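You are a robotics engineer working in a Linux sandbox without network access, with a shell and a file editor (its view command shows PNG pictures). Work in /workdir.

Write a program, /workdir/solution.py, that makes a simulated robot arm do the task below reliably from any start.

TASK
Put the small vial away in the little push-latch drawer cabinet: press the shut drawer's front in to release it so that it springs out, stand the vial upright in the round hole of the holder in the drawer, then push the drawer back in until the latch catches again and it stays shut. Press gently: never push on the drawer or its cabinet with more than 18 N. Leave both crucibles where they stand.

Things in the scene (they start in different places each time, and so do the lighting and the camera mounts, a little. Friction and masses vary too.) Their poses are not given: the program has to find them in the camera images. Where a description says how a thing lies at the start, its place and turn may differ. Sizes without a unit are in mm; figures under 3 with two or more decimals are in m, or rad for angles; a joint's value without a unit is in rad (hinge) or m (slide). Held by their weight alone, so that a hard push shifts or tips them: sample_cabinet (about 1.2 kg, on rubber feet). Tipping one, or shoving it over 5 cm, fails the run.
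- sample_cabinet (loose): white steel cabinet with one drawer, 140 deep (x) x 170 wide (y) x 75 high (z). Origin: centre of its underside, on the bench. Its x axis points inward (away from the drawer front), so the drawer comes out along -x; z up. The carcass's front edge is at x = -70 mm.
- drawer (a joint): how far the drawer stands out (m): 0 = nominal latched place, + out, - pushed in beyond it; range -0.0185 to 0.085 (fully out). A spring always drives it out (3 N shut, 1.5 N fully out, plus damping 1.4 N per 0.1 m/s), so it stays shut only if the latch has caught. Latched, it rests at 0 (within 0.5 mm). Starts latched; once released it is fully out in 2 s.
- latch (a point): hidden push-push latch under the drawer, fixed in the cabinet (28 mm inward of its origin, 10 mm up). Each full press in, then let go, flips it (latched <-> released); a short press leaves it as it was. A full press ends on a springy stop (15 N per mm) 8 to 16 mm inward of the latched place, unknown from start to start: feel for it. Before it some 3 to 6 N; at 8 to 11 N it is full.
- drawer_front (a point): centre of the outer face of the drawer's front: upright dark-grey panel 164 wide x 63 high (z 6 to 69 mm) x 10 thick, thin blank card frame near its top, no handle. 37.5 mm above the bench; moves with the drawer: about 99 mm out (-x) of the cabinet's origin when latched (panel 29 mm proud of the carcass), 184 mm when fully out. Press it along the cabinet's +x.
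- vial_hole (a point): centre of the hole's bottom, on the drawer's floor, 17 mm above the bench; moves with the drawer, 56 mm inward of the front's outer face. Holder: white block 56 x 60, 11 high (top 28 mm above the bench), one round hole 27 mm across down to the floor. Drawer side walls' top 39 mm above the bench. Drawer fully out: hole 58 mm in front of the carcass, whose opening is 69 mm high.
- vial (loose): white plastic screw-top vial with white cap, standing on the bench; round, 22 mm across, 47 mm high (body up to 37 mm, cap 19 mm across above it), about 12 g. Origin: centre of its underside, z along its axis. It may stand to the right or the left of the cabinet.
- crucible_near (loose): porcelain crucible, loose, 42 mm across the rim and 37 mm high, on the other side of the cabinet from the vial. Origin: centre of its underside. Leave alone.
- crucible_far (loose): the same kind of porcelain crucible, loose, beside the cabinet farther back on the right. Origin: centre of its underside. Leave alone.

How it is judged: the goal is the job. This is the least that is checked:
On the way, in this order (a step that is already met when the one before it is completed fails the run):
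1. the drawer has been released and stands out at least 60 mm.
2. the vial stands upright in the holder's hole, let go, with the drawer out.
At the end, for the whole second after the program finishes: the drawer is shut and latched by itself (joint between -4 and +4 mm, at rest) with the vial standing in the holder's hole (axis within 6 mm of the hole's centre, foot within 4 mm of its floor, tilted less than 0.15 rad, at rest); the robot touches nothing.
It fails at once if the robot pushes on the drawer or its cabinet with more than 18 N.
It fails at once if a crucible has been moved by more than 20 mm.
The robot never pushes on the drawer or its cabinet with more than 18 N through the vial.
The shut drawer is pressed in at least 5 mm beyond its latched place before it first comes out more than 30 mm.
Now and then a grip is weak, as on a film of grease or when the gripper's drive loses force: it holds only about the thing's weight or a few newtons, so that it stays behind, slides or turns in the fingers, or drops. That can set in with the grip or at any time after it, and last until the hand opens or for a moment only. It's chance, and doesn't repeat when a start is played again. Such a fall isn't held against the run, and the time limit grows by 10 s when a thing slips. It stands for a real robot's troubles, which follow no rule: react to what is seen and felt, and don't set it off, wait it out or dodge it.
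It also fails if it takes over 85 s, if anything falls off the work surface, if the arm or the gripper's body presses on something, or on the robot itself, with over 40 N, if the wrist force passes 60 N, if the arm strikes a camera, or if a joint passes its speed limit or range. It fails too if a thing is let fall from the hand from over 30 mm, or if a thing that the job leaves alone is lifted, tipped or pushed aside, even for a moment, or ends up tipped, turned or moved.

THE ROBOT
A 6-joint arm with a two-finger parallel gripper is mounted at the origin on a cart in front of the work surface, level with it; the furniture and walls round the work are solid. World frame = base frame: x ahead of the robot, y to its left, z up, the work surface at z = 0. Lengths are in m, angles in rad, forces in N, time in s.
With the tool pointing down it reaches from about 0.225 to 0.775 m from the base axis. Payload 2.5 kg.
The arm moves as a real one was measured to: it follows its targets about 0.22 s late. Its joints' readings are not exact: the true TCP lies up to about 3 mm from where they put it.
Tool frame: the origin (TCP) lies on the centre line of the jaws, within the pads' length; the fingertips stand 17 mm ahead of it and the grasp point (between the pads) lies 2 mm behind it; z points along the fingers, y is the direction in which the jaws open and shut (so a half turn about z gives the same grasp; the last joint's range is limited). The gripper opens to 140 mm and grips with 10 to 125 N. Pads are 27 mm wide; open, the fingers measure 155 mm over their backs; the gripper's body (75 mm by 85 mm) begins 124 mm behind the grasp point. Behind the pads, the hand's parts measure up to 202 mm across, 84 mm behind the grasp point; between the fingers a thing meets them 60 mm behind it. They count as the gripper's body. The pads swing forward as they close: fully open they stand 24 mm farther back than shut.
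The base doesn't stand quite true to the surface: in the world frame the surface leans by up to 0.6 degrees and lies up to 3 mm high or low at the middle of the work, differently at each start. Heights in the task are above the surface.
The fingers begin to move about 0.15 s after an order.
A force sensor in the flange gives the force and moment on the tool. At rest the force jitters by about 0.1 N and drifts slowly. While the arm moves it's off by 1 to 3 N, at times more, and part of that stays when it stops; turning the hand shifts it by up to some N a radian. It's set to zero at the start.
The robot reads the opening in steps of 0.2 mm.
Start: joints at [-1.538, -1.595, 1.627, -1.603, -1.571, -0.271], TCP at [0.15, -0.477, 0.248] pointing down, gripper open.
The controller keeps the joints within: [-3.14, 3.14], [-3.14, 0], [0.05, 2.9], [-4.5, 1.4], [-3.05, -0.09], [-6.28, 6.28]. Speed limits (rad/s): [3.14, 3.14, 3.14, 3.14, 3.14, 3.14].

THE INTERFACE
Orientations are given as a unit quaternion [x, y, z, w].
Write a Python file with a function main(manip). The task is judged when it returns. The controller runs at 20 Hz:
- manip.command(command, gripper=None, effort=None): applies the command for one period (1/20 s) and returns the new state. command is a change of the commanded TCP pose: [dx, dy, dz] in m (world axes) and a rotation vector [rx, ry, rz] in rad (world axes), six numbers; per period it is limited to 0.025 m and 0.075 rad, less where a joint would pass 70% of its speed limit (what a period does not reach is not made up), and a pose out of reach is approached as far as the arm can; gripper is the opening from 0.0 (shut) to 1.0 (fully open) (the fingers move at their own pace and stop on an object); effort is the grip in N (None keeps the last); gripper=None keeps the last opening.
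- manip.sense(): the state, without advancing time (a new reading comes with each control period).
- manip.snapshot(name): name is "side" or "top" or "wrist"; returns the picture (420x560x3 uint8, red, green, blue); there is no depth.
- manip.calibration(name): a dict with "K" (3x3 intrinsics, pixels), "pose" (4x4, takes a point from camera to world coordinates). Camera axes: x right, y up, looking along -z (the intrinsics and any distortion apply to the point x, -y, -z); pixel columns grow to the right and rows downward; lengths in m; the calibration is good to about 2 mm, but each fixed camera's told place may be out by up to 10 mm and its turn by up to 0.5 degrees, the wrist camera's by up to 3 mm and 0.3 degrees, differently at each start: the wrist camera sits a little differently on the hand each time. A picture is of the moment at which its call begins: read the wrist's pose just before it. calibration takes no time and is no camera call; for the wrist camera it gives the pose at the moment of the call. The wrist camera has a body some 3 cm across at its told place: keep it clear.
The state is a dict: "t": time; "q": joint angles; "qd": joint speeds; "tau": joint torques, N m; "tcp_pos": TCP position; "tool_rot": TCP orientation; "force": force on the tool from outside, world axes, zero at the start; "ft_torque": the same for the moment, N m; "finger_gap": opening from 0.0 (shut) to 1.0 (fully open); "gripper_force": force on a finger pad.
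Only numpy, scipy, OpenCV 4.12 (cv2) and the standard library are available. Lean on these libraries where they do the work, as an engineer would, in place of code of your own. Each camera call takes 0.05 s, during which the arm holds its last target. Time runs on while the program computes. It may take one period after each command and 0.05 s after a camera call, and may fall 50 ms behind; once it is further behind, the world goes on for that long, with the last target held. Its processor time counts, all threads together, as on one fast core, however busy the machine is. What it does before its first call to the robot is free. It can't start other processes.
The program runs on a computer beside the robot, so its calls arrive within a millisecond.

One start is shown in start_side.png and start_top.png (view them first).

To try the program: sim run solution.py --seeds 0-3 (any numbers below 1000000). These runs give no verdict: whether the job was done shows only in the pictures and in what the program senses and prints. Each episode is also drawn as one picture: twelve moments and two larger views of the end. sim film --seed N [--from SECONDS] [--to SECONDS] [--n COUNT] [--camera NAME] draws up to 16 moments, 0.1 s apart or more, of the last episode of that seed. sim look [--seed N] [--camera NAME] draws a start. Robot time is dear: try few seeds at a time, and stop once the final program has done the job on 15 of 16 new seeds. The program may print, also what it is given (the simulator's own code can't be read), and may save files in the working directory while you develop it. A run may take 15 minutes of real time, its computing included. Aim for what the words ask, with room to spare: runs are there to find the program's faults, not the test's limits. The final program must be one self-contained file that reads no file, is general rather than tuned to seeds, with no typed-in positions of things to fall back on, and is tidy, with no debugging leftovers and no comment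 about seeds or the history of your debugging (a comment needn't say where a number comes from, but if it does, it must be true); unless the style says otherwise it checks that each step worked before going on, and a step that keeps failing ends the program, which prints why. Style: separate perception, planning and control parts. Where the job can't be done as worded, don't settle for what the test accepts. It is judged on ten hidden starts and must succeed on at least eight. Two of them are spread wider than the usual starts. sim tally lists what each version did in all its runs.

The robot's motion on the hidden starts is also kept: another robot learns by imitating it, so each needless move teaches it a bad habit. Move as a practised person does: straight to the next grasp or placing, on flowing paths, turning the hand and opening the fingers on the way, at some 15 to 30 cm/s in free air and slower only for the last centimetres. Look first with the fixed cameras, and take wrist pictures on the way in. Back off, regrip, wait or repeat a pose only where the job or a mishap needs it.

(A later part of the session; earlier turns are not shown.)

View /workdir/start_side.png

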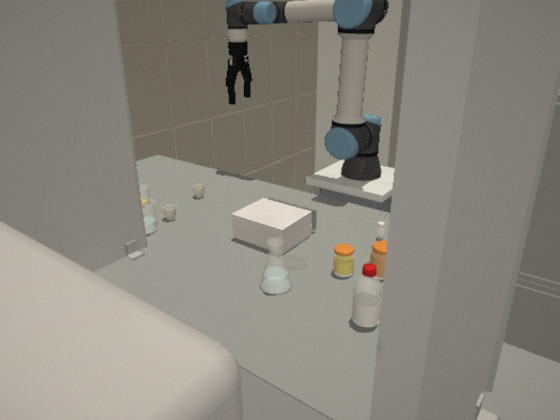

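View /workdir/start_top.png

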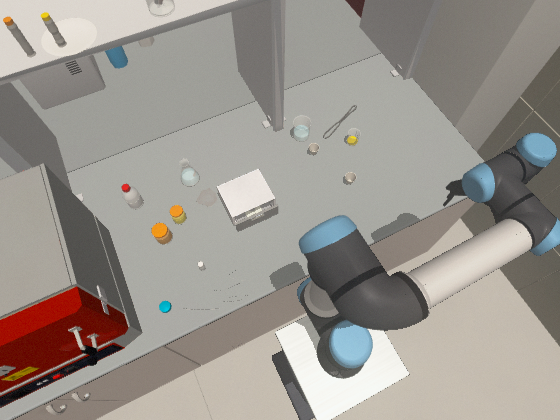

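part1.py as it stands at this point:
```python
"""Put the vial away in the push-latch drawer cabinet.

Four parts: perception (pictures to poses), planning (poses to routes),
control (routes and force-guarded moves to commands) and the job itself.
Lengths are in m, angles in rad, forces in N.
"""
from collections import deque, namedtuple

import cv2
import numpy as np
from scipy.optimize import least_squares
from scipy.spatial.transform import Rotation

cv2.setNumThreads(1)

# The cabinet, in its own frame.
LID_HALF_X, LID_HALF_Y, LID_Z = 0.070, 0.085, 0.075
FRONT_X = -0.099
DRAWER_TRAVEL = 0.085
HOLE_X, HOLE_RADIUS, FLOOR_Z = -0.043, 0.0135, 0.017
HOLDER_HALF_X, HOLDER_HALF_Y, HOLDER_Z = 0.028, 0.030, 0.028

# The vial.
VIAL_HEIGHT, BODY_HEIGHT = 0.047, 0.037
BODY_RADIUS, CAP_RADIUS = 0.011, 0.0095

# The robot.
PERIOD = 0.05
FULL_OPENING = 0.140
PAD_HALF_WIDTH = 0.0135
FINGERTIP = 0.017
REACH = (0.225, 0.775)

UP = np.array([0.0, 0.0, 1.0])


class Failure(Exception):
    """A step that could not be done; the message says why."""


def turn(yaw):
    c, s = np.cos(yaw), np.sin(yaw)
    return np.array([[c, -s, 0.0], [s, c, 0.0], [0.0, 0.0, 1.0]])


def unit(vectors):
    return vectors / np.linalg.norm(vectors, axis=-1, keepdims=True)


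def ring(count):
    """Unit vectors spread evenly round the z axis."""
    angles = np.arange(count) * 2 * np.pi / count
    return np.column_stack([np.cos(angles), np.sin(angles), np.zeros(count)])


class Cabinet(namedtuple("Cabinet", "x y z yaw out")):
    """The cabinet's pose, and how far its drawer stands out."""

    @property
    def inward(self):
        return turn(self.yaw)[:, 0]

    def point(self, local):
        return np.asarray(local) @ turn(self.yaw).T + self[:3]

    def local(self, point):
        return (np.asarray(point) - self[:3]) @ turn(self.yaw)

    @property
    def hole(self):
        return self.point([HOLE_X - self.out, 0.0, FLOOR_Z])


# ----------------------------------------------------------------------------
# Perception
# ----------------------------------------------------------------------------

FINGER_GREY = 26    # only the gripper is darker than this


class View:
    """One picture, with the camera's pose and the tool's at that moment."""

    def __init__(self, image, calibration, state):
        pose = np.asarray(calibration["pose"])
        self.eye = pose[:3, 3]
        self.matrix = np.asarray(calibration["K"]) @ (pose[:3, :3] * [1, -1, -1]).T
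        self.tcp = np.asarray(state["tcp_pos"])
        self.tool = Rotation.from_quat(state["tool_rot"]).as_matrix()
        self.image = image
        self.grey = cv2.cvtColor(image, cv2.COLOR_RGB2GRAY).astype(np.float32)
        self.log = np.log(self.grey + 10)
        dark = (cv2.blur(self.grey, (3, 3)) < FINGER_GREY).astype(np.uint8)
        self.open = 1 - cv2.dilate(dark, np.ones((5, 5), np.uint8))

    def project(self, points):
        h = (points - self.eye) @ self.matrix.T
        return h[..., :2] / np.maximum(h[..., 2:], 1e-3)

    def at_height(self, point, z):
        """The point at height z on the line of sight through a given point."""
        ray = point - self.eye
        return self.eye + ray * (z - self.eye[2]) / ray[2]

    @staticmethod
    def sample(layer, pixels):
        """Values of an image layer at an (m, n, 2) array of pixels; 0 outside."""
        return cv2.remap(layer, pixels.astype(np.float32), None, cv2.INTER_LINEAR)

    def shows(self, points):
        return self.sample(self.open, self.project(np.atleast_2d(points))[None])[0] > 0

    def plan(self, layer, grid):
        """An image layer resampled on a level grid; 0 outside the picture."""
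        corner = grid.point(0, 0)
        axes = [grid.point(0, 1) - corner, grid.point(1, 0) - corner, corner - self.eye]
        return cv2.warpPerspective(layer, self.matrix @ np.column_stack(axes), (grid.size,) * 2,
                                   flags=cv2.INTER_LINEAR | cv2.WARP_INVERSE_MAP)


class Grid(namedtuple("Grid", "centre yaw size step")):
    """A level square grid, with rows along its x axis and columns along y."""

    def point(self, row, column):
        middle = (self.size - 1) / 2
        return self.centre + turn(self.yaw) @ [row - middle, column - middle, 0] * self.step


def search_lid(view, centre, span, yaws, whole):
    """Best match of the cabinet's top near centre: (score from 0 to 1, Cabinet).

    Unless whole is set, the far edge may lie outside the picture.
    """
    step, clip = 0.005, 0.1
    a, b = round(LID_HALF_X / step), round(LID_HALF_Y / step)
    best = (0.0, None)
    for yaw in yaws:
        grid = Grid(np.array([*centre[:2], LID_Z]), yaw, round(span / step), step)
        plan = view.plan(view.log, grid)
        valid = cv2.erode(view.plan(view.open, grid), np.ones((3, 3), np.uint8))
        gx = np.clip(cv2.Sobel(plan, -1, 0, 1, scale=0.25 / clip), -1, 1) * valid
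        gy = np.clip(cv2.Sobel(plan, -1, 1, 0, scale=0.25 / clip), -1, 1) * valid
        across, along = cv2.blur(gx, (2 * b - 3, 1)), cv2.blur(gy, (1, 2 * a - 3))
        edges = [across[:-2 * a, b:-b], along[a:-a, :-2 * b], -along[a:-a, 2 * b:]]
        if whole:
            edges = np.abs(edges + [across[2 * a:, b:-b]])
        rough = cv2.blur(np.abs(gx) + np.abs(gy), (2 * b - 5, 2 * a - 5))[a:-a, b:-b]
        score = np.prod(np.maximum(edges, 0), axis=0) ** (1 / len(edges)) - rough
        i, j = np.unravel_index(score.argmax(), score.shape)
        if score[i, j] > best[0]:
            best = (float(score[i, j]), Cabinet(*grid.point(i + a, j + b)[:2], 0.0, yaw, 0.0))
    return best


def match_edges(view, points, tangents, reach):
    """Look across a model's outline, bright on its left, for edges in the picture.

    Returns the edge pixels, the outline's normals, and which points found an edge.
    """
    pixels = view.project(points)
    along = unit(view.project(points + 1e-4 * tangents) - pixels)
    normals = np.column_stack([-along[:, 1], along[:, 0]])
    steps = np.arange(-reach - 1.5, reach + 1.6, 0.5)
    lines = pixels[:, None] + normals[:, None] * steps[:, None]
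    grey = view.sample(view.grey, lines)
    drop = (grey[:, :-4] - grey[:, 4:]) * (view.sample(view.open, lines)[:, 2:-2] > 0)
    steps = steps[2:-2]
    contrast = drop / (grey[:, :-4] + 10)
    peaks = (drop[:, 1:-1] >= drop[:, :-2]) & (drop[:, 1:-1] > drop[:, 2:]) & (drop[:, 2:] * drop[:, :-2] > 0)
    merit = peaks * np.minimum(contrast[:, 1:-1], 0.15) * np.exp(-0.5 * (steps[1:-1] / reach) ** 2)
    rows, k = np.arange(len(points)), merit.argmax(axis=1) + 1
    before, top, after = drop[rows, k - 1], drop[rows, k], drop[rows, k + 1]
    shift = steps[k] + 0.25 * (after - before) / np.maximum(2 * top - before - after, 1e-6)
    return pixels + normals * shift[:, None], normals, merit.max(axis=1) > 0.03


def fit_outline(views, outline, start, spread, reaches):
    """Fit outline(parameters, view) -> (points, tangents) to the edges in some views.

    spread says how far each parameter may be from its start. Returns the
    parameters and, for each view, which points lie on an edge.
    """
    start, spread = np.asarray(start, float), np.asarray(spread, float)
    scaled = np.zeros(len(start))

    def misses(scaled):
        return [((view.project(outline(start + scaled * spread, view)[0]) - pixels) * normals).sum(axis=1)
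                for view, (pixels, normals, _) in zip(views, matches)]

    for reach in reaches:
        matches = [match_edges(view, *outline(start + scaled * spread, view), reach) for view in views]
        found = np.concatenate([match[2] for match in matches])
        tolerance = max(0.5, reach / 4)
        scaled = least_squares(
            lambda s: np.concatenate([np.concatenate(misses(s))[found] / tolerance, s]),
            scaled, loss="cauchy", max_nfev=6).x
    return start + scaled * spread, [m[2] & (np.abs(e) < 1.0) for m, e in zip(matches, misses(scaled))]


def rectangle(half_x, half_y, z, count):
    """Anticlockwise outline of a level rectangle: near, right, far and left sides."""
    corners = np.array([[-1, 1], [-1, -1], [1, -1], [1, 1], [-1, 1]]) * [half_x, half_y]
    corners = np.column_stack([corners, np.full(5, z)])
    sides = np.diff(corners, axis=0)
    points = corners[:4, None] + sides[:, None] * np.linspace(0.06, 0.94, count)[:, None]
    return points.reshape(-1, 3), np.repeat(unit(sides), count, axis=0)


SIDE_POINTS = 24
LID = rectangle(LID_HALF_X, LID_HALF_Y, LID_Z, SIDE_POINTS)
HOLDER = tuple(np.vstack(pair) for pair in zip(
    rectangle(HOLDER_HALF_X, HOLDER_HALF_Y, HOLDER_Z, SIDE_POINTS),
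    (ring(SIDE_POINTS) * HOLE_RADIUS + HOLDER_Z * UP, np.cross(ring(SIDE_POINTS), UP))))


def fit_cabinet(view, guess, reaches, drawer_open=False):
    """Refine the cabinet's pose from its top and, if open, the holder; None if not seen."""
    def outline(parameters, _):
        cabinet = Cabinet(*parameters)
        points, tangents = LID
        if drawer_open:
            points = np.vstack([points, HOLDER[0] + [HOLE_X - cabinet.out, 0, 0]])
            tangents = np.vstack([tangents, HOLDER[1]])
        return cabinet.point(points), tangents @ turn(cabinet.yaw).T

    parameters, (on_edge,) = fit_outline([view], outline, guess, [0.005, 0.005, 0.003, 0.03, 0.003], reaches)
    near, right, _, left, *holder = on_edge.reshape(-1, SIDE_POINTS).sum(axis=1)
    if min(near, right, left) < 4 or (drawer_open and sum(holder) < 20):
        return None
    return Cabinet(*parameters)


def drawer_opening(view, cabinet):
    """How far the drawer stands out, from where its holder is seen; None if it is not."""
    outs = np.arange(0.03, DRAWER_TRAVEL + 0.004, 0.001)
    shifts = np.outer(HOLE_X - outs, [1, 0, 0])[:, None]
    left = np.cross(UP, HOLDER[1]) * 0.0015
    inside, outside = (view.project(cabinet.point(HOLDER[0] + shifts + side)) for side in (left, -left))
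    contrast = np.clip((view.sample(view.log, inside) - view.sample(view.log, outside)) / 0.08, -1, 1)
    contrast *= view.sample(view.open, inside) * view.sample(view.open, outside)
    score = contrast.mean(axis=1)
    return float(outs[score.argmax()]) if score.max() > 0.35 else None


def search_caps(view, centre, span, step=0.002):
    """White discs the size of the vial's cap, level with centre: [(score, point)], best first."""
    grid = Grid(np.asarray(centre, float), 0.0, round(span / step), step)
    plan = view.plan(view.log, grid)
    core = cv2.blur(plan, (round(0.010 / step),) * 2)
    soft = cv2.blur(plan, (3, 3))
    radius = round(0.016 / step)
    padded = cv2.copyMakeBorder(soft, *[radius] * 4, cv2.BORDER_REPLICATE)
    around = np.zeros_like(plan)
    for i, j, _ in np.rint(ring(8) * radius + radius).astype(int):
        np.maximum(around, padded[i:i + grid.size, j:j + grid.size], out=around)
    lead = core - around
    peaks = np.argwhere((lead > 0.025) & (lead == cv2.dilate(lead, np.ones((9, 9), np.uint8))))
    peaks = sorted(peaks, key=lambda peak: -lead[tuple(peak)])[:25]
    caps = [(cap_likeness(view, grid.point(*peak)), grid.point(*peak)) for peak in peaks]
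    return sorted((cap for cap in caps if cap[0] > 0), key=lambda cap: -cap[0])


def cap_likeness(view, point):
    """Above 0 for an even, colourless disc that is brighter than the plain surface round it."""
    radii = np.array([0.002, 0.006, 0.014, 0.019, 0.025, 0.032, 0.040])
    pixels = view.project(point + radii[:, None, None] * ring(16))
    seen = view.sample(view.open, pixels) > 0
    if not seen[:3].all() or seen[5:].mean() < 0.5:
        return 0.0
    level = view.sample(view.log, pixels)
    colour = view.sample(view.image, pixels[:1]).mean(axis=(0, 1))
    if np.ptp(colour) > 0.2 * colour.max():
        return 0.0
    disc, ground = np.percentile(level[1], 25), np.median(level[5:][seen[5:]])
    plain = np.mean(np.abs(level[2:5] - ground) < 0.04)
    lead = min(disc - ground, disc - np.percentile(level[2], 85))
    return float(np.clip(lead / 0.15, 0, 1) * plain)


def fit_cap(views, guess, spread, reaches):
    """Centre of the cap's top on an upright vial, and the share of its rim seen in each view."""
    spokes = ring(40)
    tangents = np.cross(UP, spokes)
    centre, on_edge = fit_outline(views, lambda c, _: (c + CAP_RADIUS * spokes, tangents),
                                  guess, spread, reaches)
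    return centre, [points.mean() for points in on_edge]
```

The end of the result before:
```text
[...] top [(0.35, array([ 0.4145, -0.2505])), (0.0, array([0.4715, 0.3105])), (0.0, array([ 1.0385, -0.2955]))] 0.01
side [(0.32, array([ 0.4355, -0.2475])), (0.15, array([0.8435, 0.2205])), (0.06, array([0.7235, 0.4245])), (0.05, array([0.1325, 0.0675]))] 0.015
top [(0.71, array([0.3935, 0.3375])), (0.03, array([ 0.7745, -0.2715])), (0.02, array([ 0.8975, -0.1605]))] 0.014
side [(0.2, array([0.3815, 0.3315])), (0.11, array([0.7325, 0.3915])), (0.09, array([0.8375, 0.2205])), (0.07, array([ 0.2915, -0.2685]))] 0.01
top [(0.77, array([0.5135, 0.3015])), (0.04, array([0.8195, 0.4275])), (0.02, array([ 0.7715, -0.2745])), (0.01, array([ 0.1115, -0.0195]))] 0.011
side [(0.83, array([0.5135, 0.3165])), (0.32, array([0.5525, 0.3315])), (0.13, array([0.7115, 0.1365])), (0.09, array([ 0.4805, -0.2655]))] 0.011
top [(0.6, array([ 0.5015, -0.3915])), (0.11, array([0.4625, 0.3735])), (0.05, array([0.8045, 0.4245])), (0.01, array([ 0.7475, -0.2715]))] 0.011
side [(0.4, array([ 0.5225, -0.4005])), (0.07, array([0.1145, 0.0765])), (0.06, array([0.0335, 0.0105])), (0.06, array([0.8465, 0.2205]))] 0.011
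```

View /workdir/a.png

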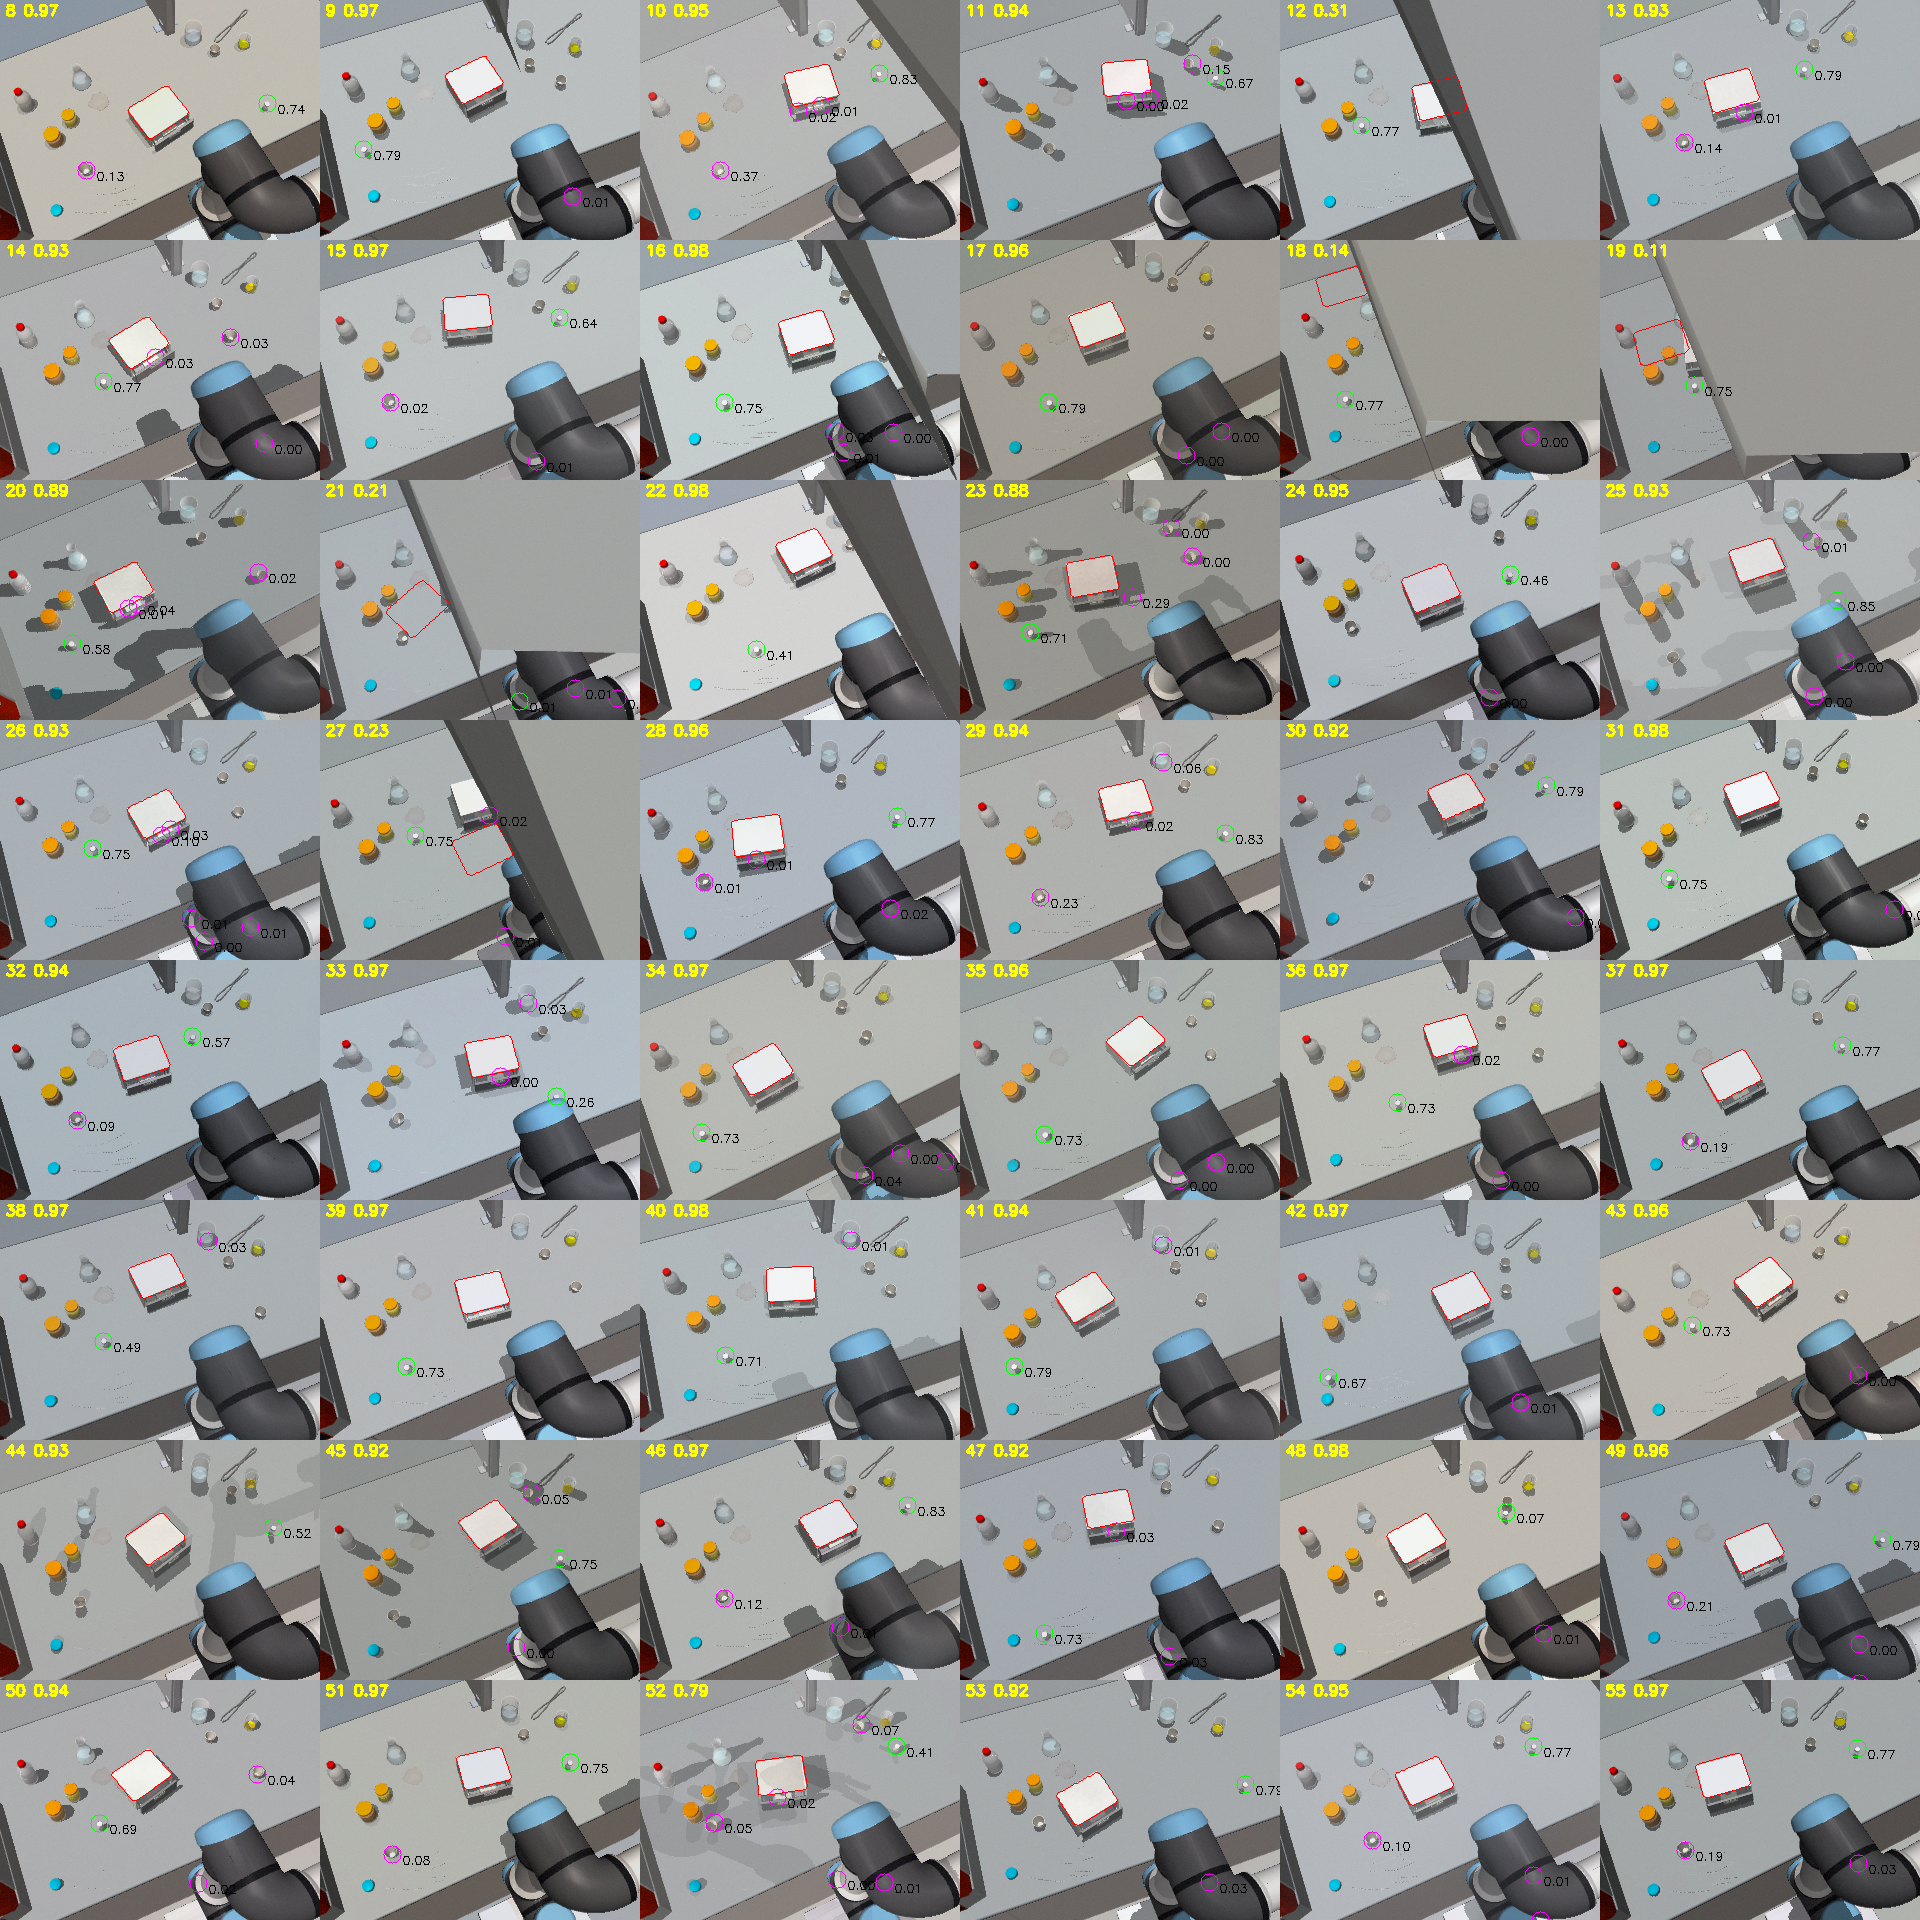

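```bash
cd /workdir; python3 - <<'E'
s=open('part1.py').read()
s=s.replace("""        i, j = np.unravel_index(score.argmax(), score.shape)
""","""        if not whole:
            # The drawer shows edges like the top's near one, which is the innermost of them.
            score -= cv2.dilate(across, np.ones((9, 1), np.uint8))[6:6 - 2 * a, b:-b]
        i, j = np.unravel_index(score.argmax(), score.shape)
""")
s=s[:s.index('def fit_cap(')]+'''def fit_cap(view, guess, reaches=(4, 2, 1.5)):
    """Centre of the cap's top, level with guess, or None if its rim is not there."""
    spokes = ring(40)
    tangents = np.cross(UP, spokes)
    (x, y, _), (on_edge,) = fit_outline(
        [view], lambda p, _: (np.array([p[0], p[1], guess[2]]) + p[2] * spokes, tangents),
        [guess[0], guess[1], CAP_TOP_RADIUS], [0.003, 0.003, 0.0002], reaches)
    return np.array([x, y, guess[2]]) if on_edge.mean() > 0.45 else None


def triangulate(sightings, height, spread=0.004):
    """The point where lines of sight, each (eye, point on it), meet near a given height."""
    rows, targets = [UP[None] / spread], [[height / spread]]
    for eye, point in sightings:
        ray, distance = unit(point - eye), np.linalg.norm(point - eye)
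        across = (np.eye(3) - np.outer(ray, ray)) / (0.005 * distance ** 2)
        rows.append(across)
        targets.append(across @ eye)
    return np.linalg.lstsq(np.vstack(rows), np.concatenate(targets), rcond=None)[0]
'''
s=s.replace("BODY_RADIUS, CAP_RADIUS = 0.011, 0.0095\n","BODY_RADIUS, CAP_RADIUS = 0.011, 0.0095\nCAP_TOP_RADIUS = 0.009    # the flat inside the cap's rounded rim\n")
open('part1.py','w').write(s)
E
cat > part3.py <<'E'


# ----------------------------------------------------------------------------
# Control
# ----------------------------------------------------------------------------

MAX_STEP, MAX_TURN = 0.024, 0.07    # per period
TURN_SPEED = 0.9
SMOOTHING = 6                       # periods over which corners are rounded
GRIP = 10.0


def tool_rotation(pose):
    return Rotation.from_euler("ZYX", [pose[3], pose[4], np.pi])


class Arm:
    """Drives the tool through poses [x, y, z, yaw, pitch]; pitch 0 points down.

    A lead point runs along the route and the command is its moving average, so
    corners are rounded and a route may change while it is being followed.
    """

    def __init__(self, manip):
        self.manip = manip
        self.state = manip.sense()
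        rotation = Rotation.from_quat(self.state["tool_rot"])
        self.sent_position, self.sent_rotation = self.position, rotation
        self.opening = self.gap
        self.forces = deque(maxlen=5)
        self.restart(np.array([*self.position, *rotation.as_euler("ZYX")[:2]]))

    @property
    def position(self):
        return np.array(self.state["tcp_pos"], float)

    @property
    def force(self):
        return np.array(self.state["force"], float)

    @property
    def gap(self):
        return self.state["finger_gap"] * FULL_OPENING

    def restart(self, pose):
        self.lead = pose.copy()
        self.trail = deque([pose.copy()] * SMOOTHING, maxlen=SMOOTHING)

    def send(self, pose):
        """Command one period's motion towards a pose."""
        step = pose[:3] - self.sent_position
        step *= MAX_STEP / max(np.linalg.norm(step), MAX_STEP)
        twist = (tool_rotation(pose) * self.sent_rotation.inv()).as_rotvec()
        twist *= MAX_TURN / max(np.linalg.norm(twist), MAX_TURN)
        self.state = self.manip.command([*step, *twist], self.opening / FULL_OPENING, GRIP)
        self.sent_position = self.sent_position + step
        self.sent_rotation = Rotation.from_rotvec(twist) * self.sent_rotation
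        self.forces.append(self.force)

    def look(self, camera="wrist"):
        state, calibration = self.manip.sense(), self.manip.calibration(camera)
        return View(self.manip.snapshot(camera), calibration, state)

    def advance(self, legs, index):
        """Move the lead point on by one period; returns the index of the leg it is then on."""
        time = PERIOD
        while index < len(legs) and time > 0:
            leg = legs[index]
            if leg.opening is not None:
                self.opening = leg.opening
            rest = leg.pose - self.lead
            needed = max(np.linalg.norm(rest[:3]) / leg.speed, np.linalg.norm(rest[3:]) / TURN_SPEED)
            self.lead = self.lead + rest * (time / max(needed, time))
            index += needed <= time
            time -= needed
        self.trail.append(self.lead)
        return index

    def travel(self, route, look_every=None):
        """Follow route() -> legs, asked anew each period; yields wrist views taken on the way.

        Ends with the arm still moving, so that the next route flows on from it.
        """
        index = count = 0
        while index < len(legs := route()):
            index = self.advance(legs, index)
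            pose = np.mean(self.trail, axis=0)
            count += 1
            if look_every and count % look_every == 0:
                # The target is held while the picture is taken, so it goes half a period ahead.
                index = self.advance(legs, index)
                self.send((pose + np.mean(self.trail, axis=0)) / 2)
                yield self.look()
            else:
                self.send(pose)

    def move(self, legs):
        for _ in self.travel(lambda: legs):
            pass

    def coast(self):
        """One period with the lead point at rest."""
        self.trail.append(self.lead)
        self.send(np.mean(self.trail, axis=0))

    def settle(self, tolerance):
        """Let the tool catch up with the lead point."""
        for _ in range(30):
            if np.linalg.norm(self.position - self.lead[:3]) < tolerance:
                return
            self.coast()

    def set_fingers(self, opening):
        """Open or close the fingers and wait until they have stopped."""
        self.opening = opening
        for count in range(40):
            before = self.gap
            self.coast()
            if count >= 4 and abs(self.gap - before) < 0.0003:
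                return
E
cat > rec.py <<'E'
import pickle as _pk, numpy as _np, traceback as _tb
class Rec:
    def __init__(s,m): s.m=m;s.L=[];s.I=[];s.notes=[]
    def command(s,c,g=None,e=None):
        st=s.m.command(c,g,e);s.L.append((_np.array(c),g,st));return st
    def sense(s): return s.m.sense()
    def calibration(s,n): return s.m.calibration(n)
    def snapshot(s,n):
        st=s.m.sense();cal=s.m.calibration(n);im=s.m.snapshot(n);s.I.append((n,im,cal,st));return im
    def save(s,tag):
        name='d/%s_%d.pkl'%(tag,int(abs(s.I[0][2]['pose'][:3,3]).sum()*1e6)%1000000)
        _pk.dump((s.L,s.I,s.notes),open(name,'wb'));print(name)
E
cat > x2.py <<'E'
Leg=namedtuple('Leg','pose speed opening',defaults=[None])
def P(p,yaw): return np.array([*p,yaw,0.])
def main(m):
    np.set_printoptions(precision=4,suppress=True,linewidth=160)
    m=Rec(m);a=Arm(m)
    try:
        top=a.look('top');_,cab=search_lid(top,(.6,0),.8,np.arange(-.7,.71,.05),True)
        S={'c':search_caps(top,[.5,0,.047],1.2,.003)[0][1]};rays=[]
        for v in a.travel(lambda:[Leg(P(S['c']+[0,0,.09],cab.yaw),.28,.04),Leg(P(S['c']+[0,0,.025],cab.yaw),.15),Leg(P(S['c']+[0,0,-.014],cab.yaw),.07)],4):
            k=search_caps(v,S['c'],.1)
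            f=fit_cap(v,k[0][1]) if k else None
            if f is not None: rays.append((v.eye,f));S['c']=triangulate(rays[-5:],.047)
            print(round(a.state['t'],2),k[:1],f,S['c'])
        a.settle(.001);v=a.look();print(fit_cap(v,S['c']),v.tcp)
        a.set_fingers(0);print(a.gap,a.state['gripper_force']);v=a.look();print(fit_cap(v,S['c']),v.tcp)
        p=a.lead.copy();f0=a.force
        for i in range(40):
            p[2]-=.00015 if i<30 else 0;a.send(p);print((p[2]*1e3).round(2),(a.position[2]*1e3).round(2),(a.force-f0).round(1),round(a.state['gripper_force'],1),round(a.gap,4))
            if (a.force-f0)[2]>22:break
        v=a.look();print(fit_cap(v,S['c']),v.tcp)
        a.restart(p);a.move([Leg(p+[0,0,.09,0,0],.15)])
        for v in a.travel(lambda:[Leg(P(cab.point([-.05,0,.13]),cab.yaw),.25)],6):pass
        a.settle(.001);a.look();a.move([Leg(p+[0,0,.09,0,0],.25),Leg(p+[0,0,.003,0,0],.1)]);a.settle(.001)
    finally: m.save('e2')
E
cat part1.py part3.py rec.py x2.py > e2.py; sim run e2.py --seeds 20-20
```

```text
seed 20: ran (12.3 s)
  peaks (forces smoothed over 0.04 s; joint_speed as a share of its limit): {'wrist_N': 26.5, 'joint_speed': 0.3}
  printed:
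    0.25 [] None [0.4955 0.3285 0.047 ]
    0.5 [] None [0.4955 0.3285 0.047 ]
    0.75 [] None [0.4955 0.3285 0.047 ]
    1.0 [] None [0.4955 0.3285 0.047 ]
    1.25 [] None [0.4955 0.3285 0.047 ]
    1.5 [] None [0.4955 0.3285 0.047 ]
    1.75 [] None [0.4955 0.3285 0.047 ]
    2.0 [] None [0.4955 0.3285 0.047 ]
    2.25 [] None [0.4955 0.3285 0.047 ]
    2.5 [] None [0.4955 0.3285 0.047 ]
    2.75 [] None [0.4955 0.3285 0.047 ]
    3.0 [] None [0.4955 0.3285 0.047 ]
    3.25 [] None [0.4955 0.3285 0.047 ]
    3.5 [(0.75, array([0.4985, 0.3395, 0.047 ]))] [0.4998 0.342  0.047 ] [0.4998 0.342  0.047 ]
    3.75 [] None [0.4998 0.342  0.047 ]
    4.0 [] None [0.4998 0.342  0.047 ]
    4.25 [] None [0.4998 0.342  0.047 ]
    [0.5005 0.3421 0.047 ] [0.4998 0.342  0.034 ]
    0.020615 12.833963334560394
    [0.5004 0.3412 0.047 ] [0.4999 0.342  0.0332]
    32.85 33.15 [-0.5 -0.6  0.3] 12.9 0.0206
    32.7 33.15 [-0.4 -0.3  0.5] 12.9 0.0206
    32.55 33.14 [-0.7 -0.3  1.2] 12.9 0.0206
    32.4 33.11 [-0.6 -0.4  2. ] 13.0 0.0206
    32.25 33.09 [-1.1 -0.4  3.2] 13.1 0.0206
    32.1 33.06 [-1.1 -0.4  4.2] 13.2 0.0206
    31.95 33.03 [-1.2 -0.4  5.8] 13.3 0.0206
    31.8 33.01 [-1.6 -0.8  7.2] 13.4 0.0206
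    31.65 32.98 [-1.8 -0.7  8.4] 13.5 0.0206
    31.5 32.96 [-2.  -0.7 10. ] 13.6 0.0206
    31.35 32.93 [-2.2 -0.7 11.1] 13.7 0.0206
    31.2 32.89 [-2.5 -0.8 12.3] 13.8 0.0206
    31.05 32.87 [-2.8 -1.  13.7] 13.9 0.0206
    30.9 32.83 [-3.3 -1.2 14.9] 14.0 0.0206
    30.75 32.81 [-3.5 -1.4 16.4] 14.1 0.0206
    30.6 32.78 [-3.4 -1.6 18. ] 14.2 0.0206
    30.45 32.75 [-3.6 -1.5 19.3] 14.3 0.0206
    30.3 32.73 [-4.  -1.7 20.6] 14.4 0.0206
    30.15 32.69 [-4.1 -1.4 22.1] 14.6 0.0206
    [0.5019 0.3418 0.047 ] [0.5009 0.3425 0.0327]
    d/e2_610076.pkl
seed 20 drawn, picture: /workdir/pics/film_10_20.png
1 run
```

```bash
cd /workdir; cat > sh.py <<'E'
import pickle,sys,cv2,numpy as np
L,I,N=pickle.load(open(sys.argv[1],'rb'))
a,b=int(sys.argv[2]),int(sys.argv[3]);zoom=len(sys.argv)>4
W=[]
for k,i in list(enumerate(I))[a:b or None]:
    im=i[1].copy()
    im=cv2.resize(im[175:305,240:370],None,fx=3,fy=3,interpolation=cv2.INTER_CUBIC) if zoom else cv2.resize(im,None,fx=.75,fy=.75,interpolation=cv2.INTER_AREA)
    cv2.putText(im,'%d t%.2f z%.0f'%(k,i[3]['t'],i[3]['tcp_pos'][2]*1e3),(5,15),0,.5,(255,255,0));W.append(im)
while len(W)%4:W.append(W[0]*0)
cv2.imwrite('b.png' if zoom else 'a.png',np.vstack([np.hstack(W[i:i+4]) for i in range(0,len(W),4)])[...,::-1])
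E
python3 sh.py d/e2_610076.pkl 12 0;python3 sh.py d/e2_610076.pkl 14 0 z
```

View /workdir/a.png

View /workdir/b.png

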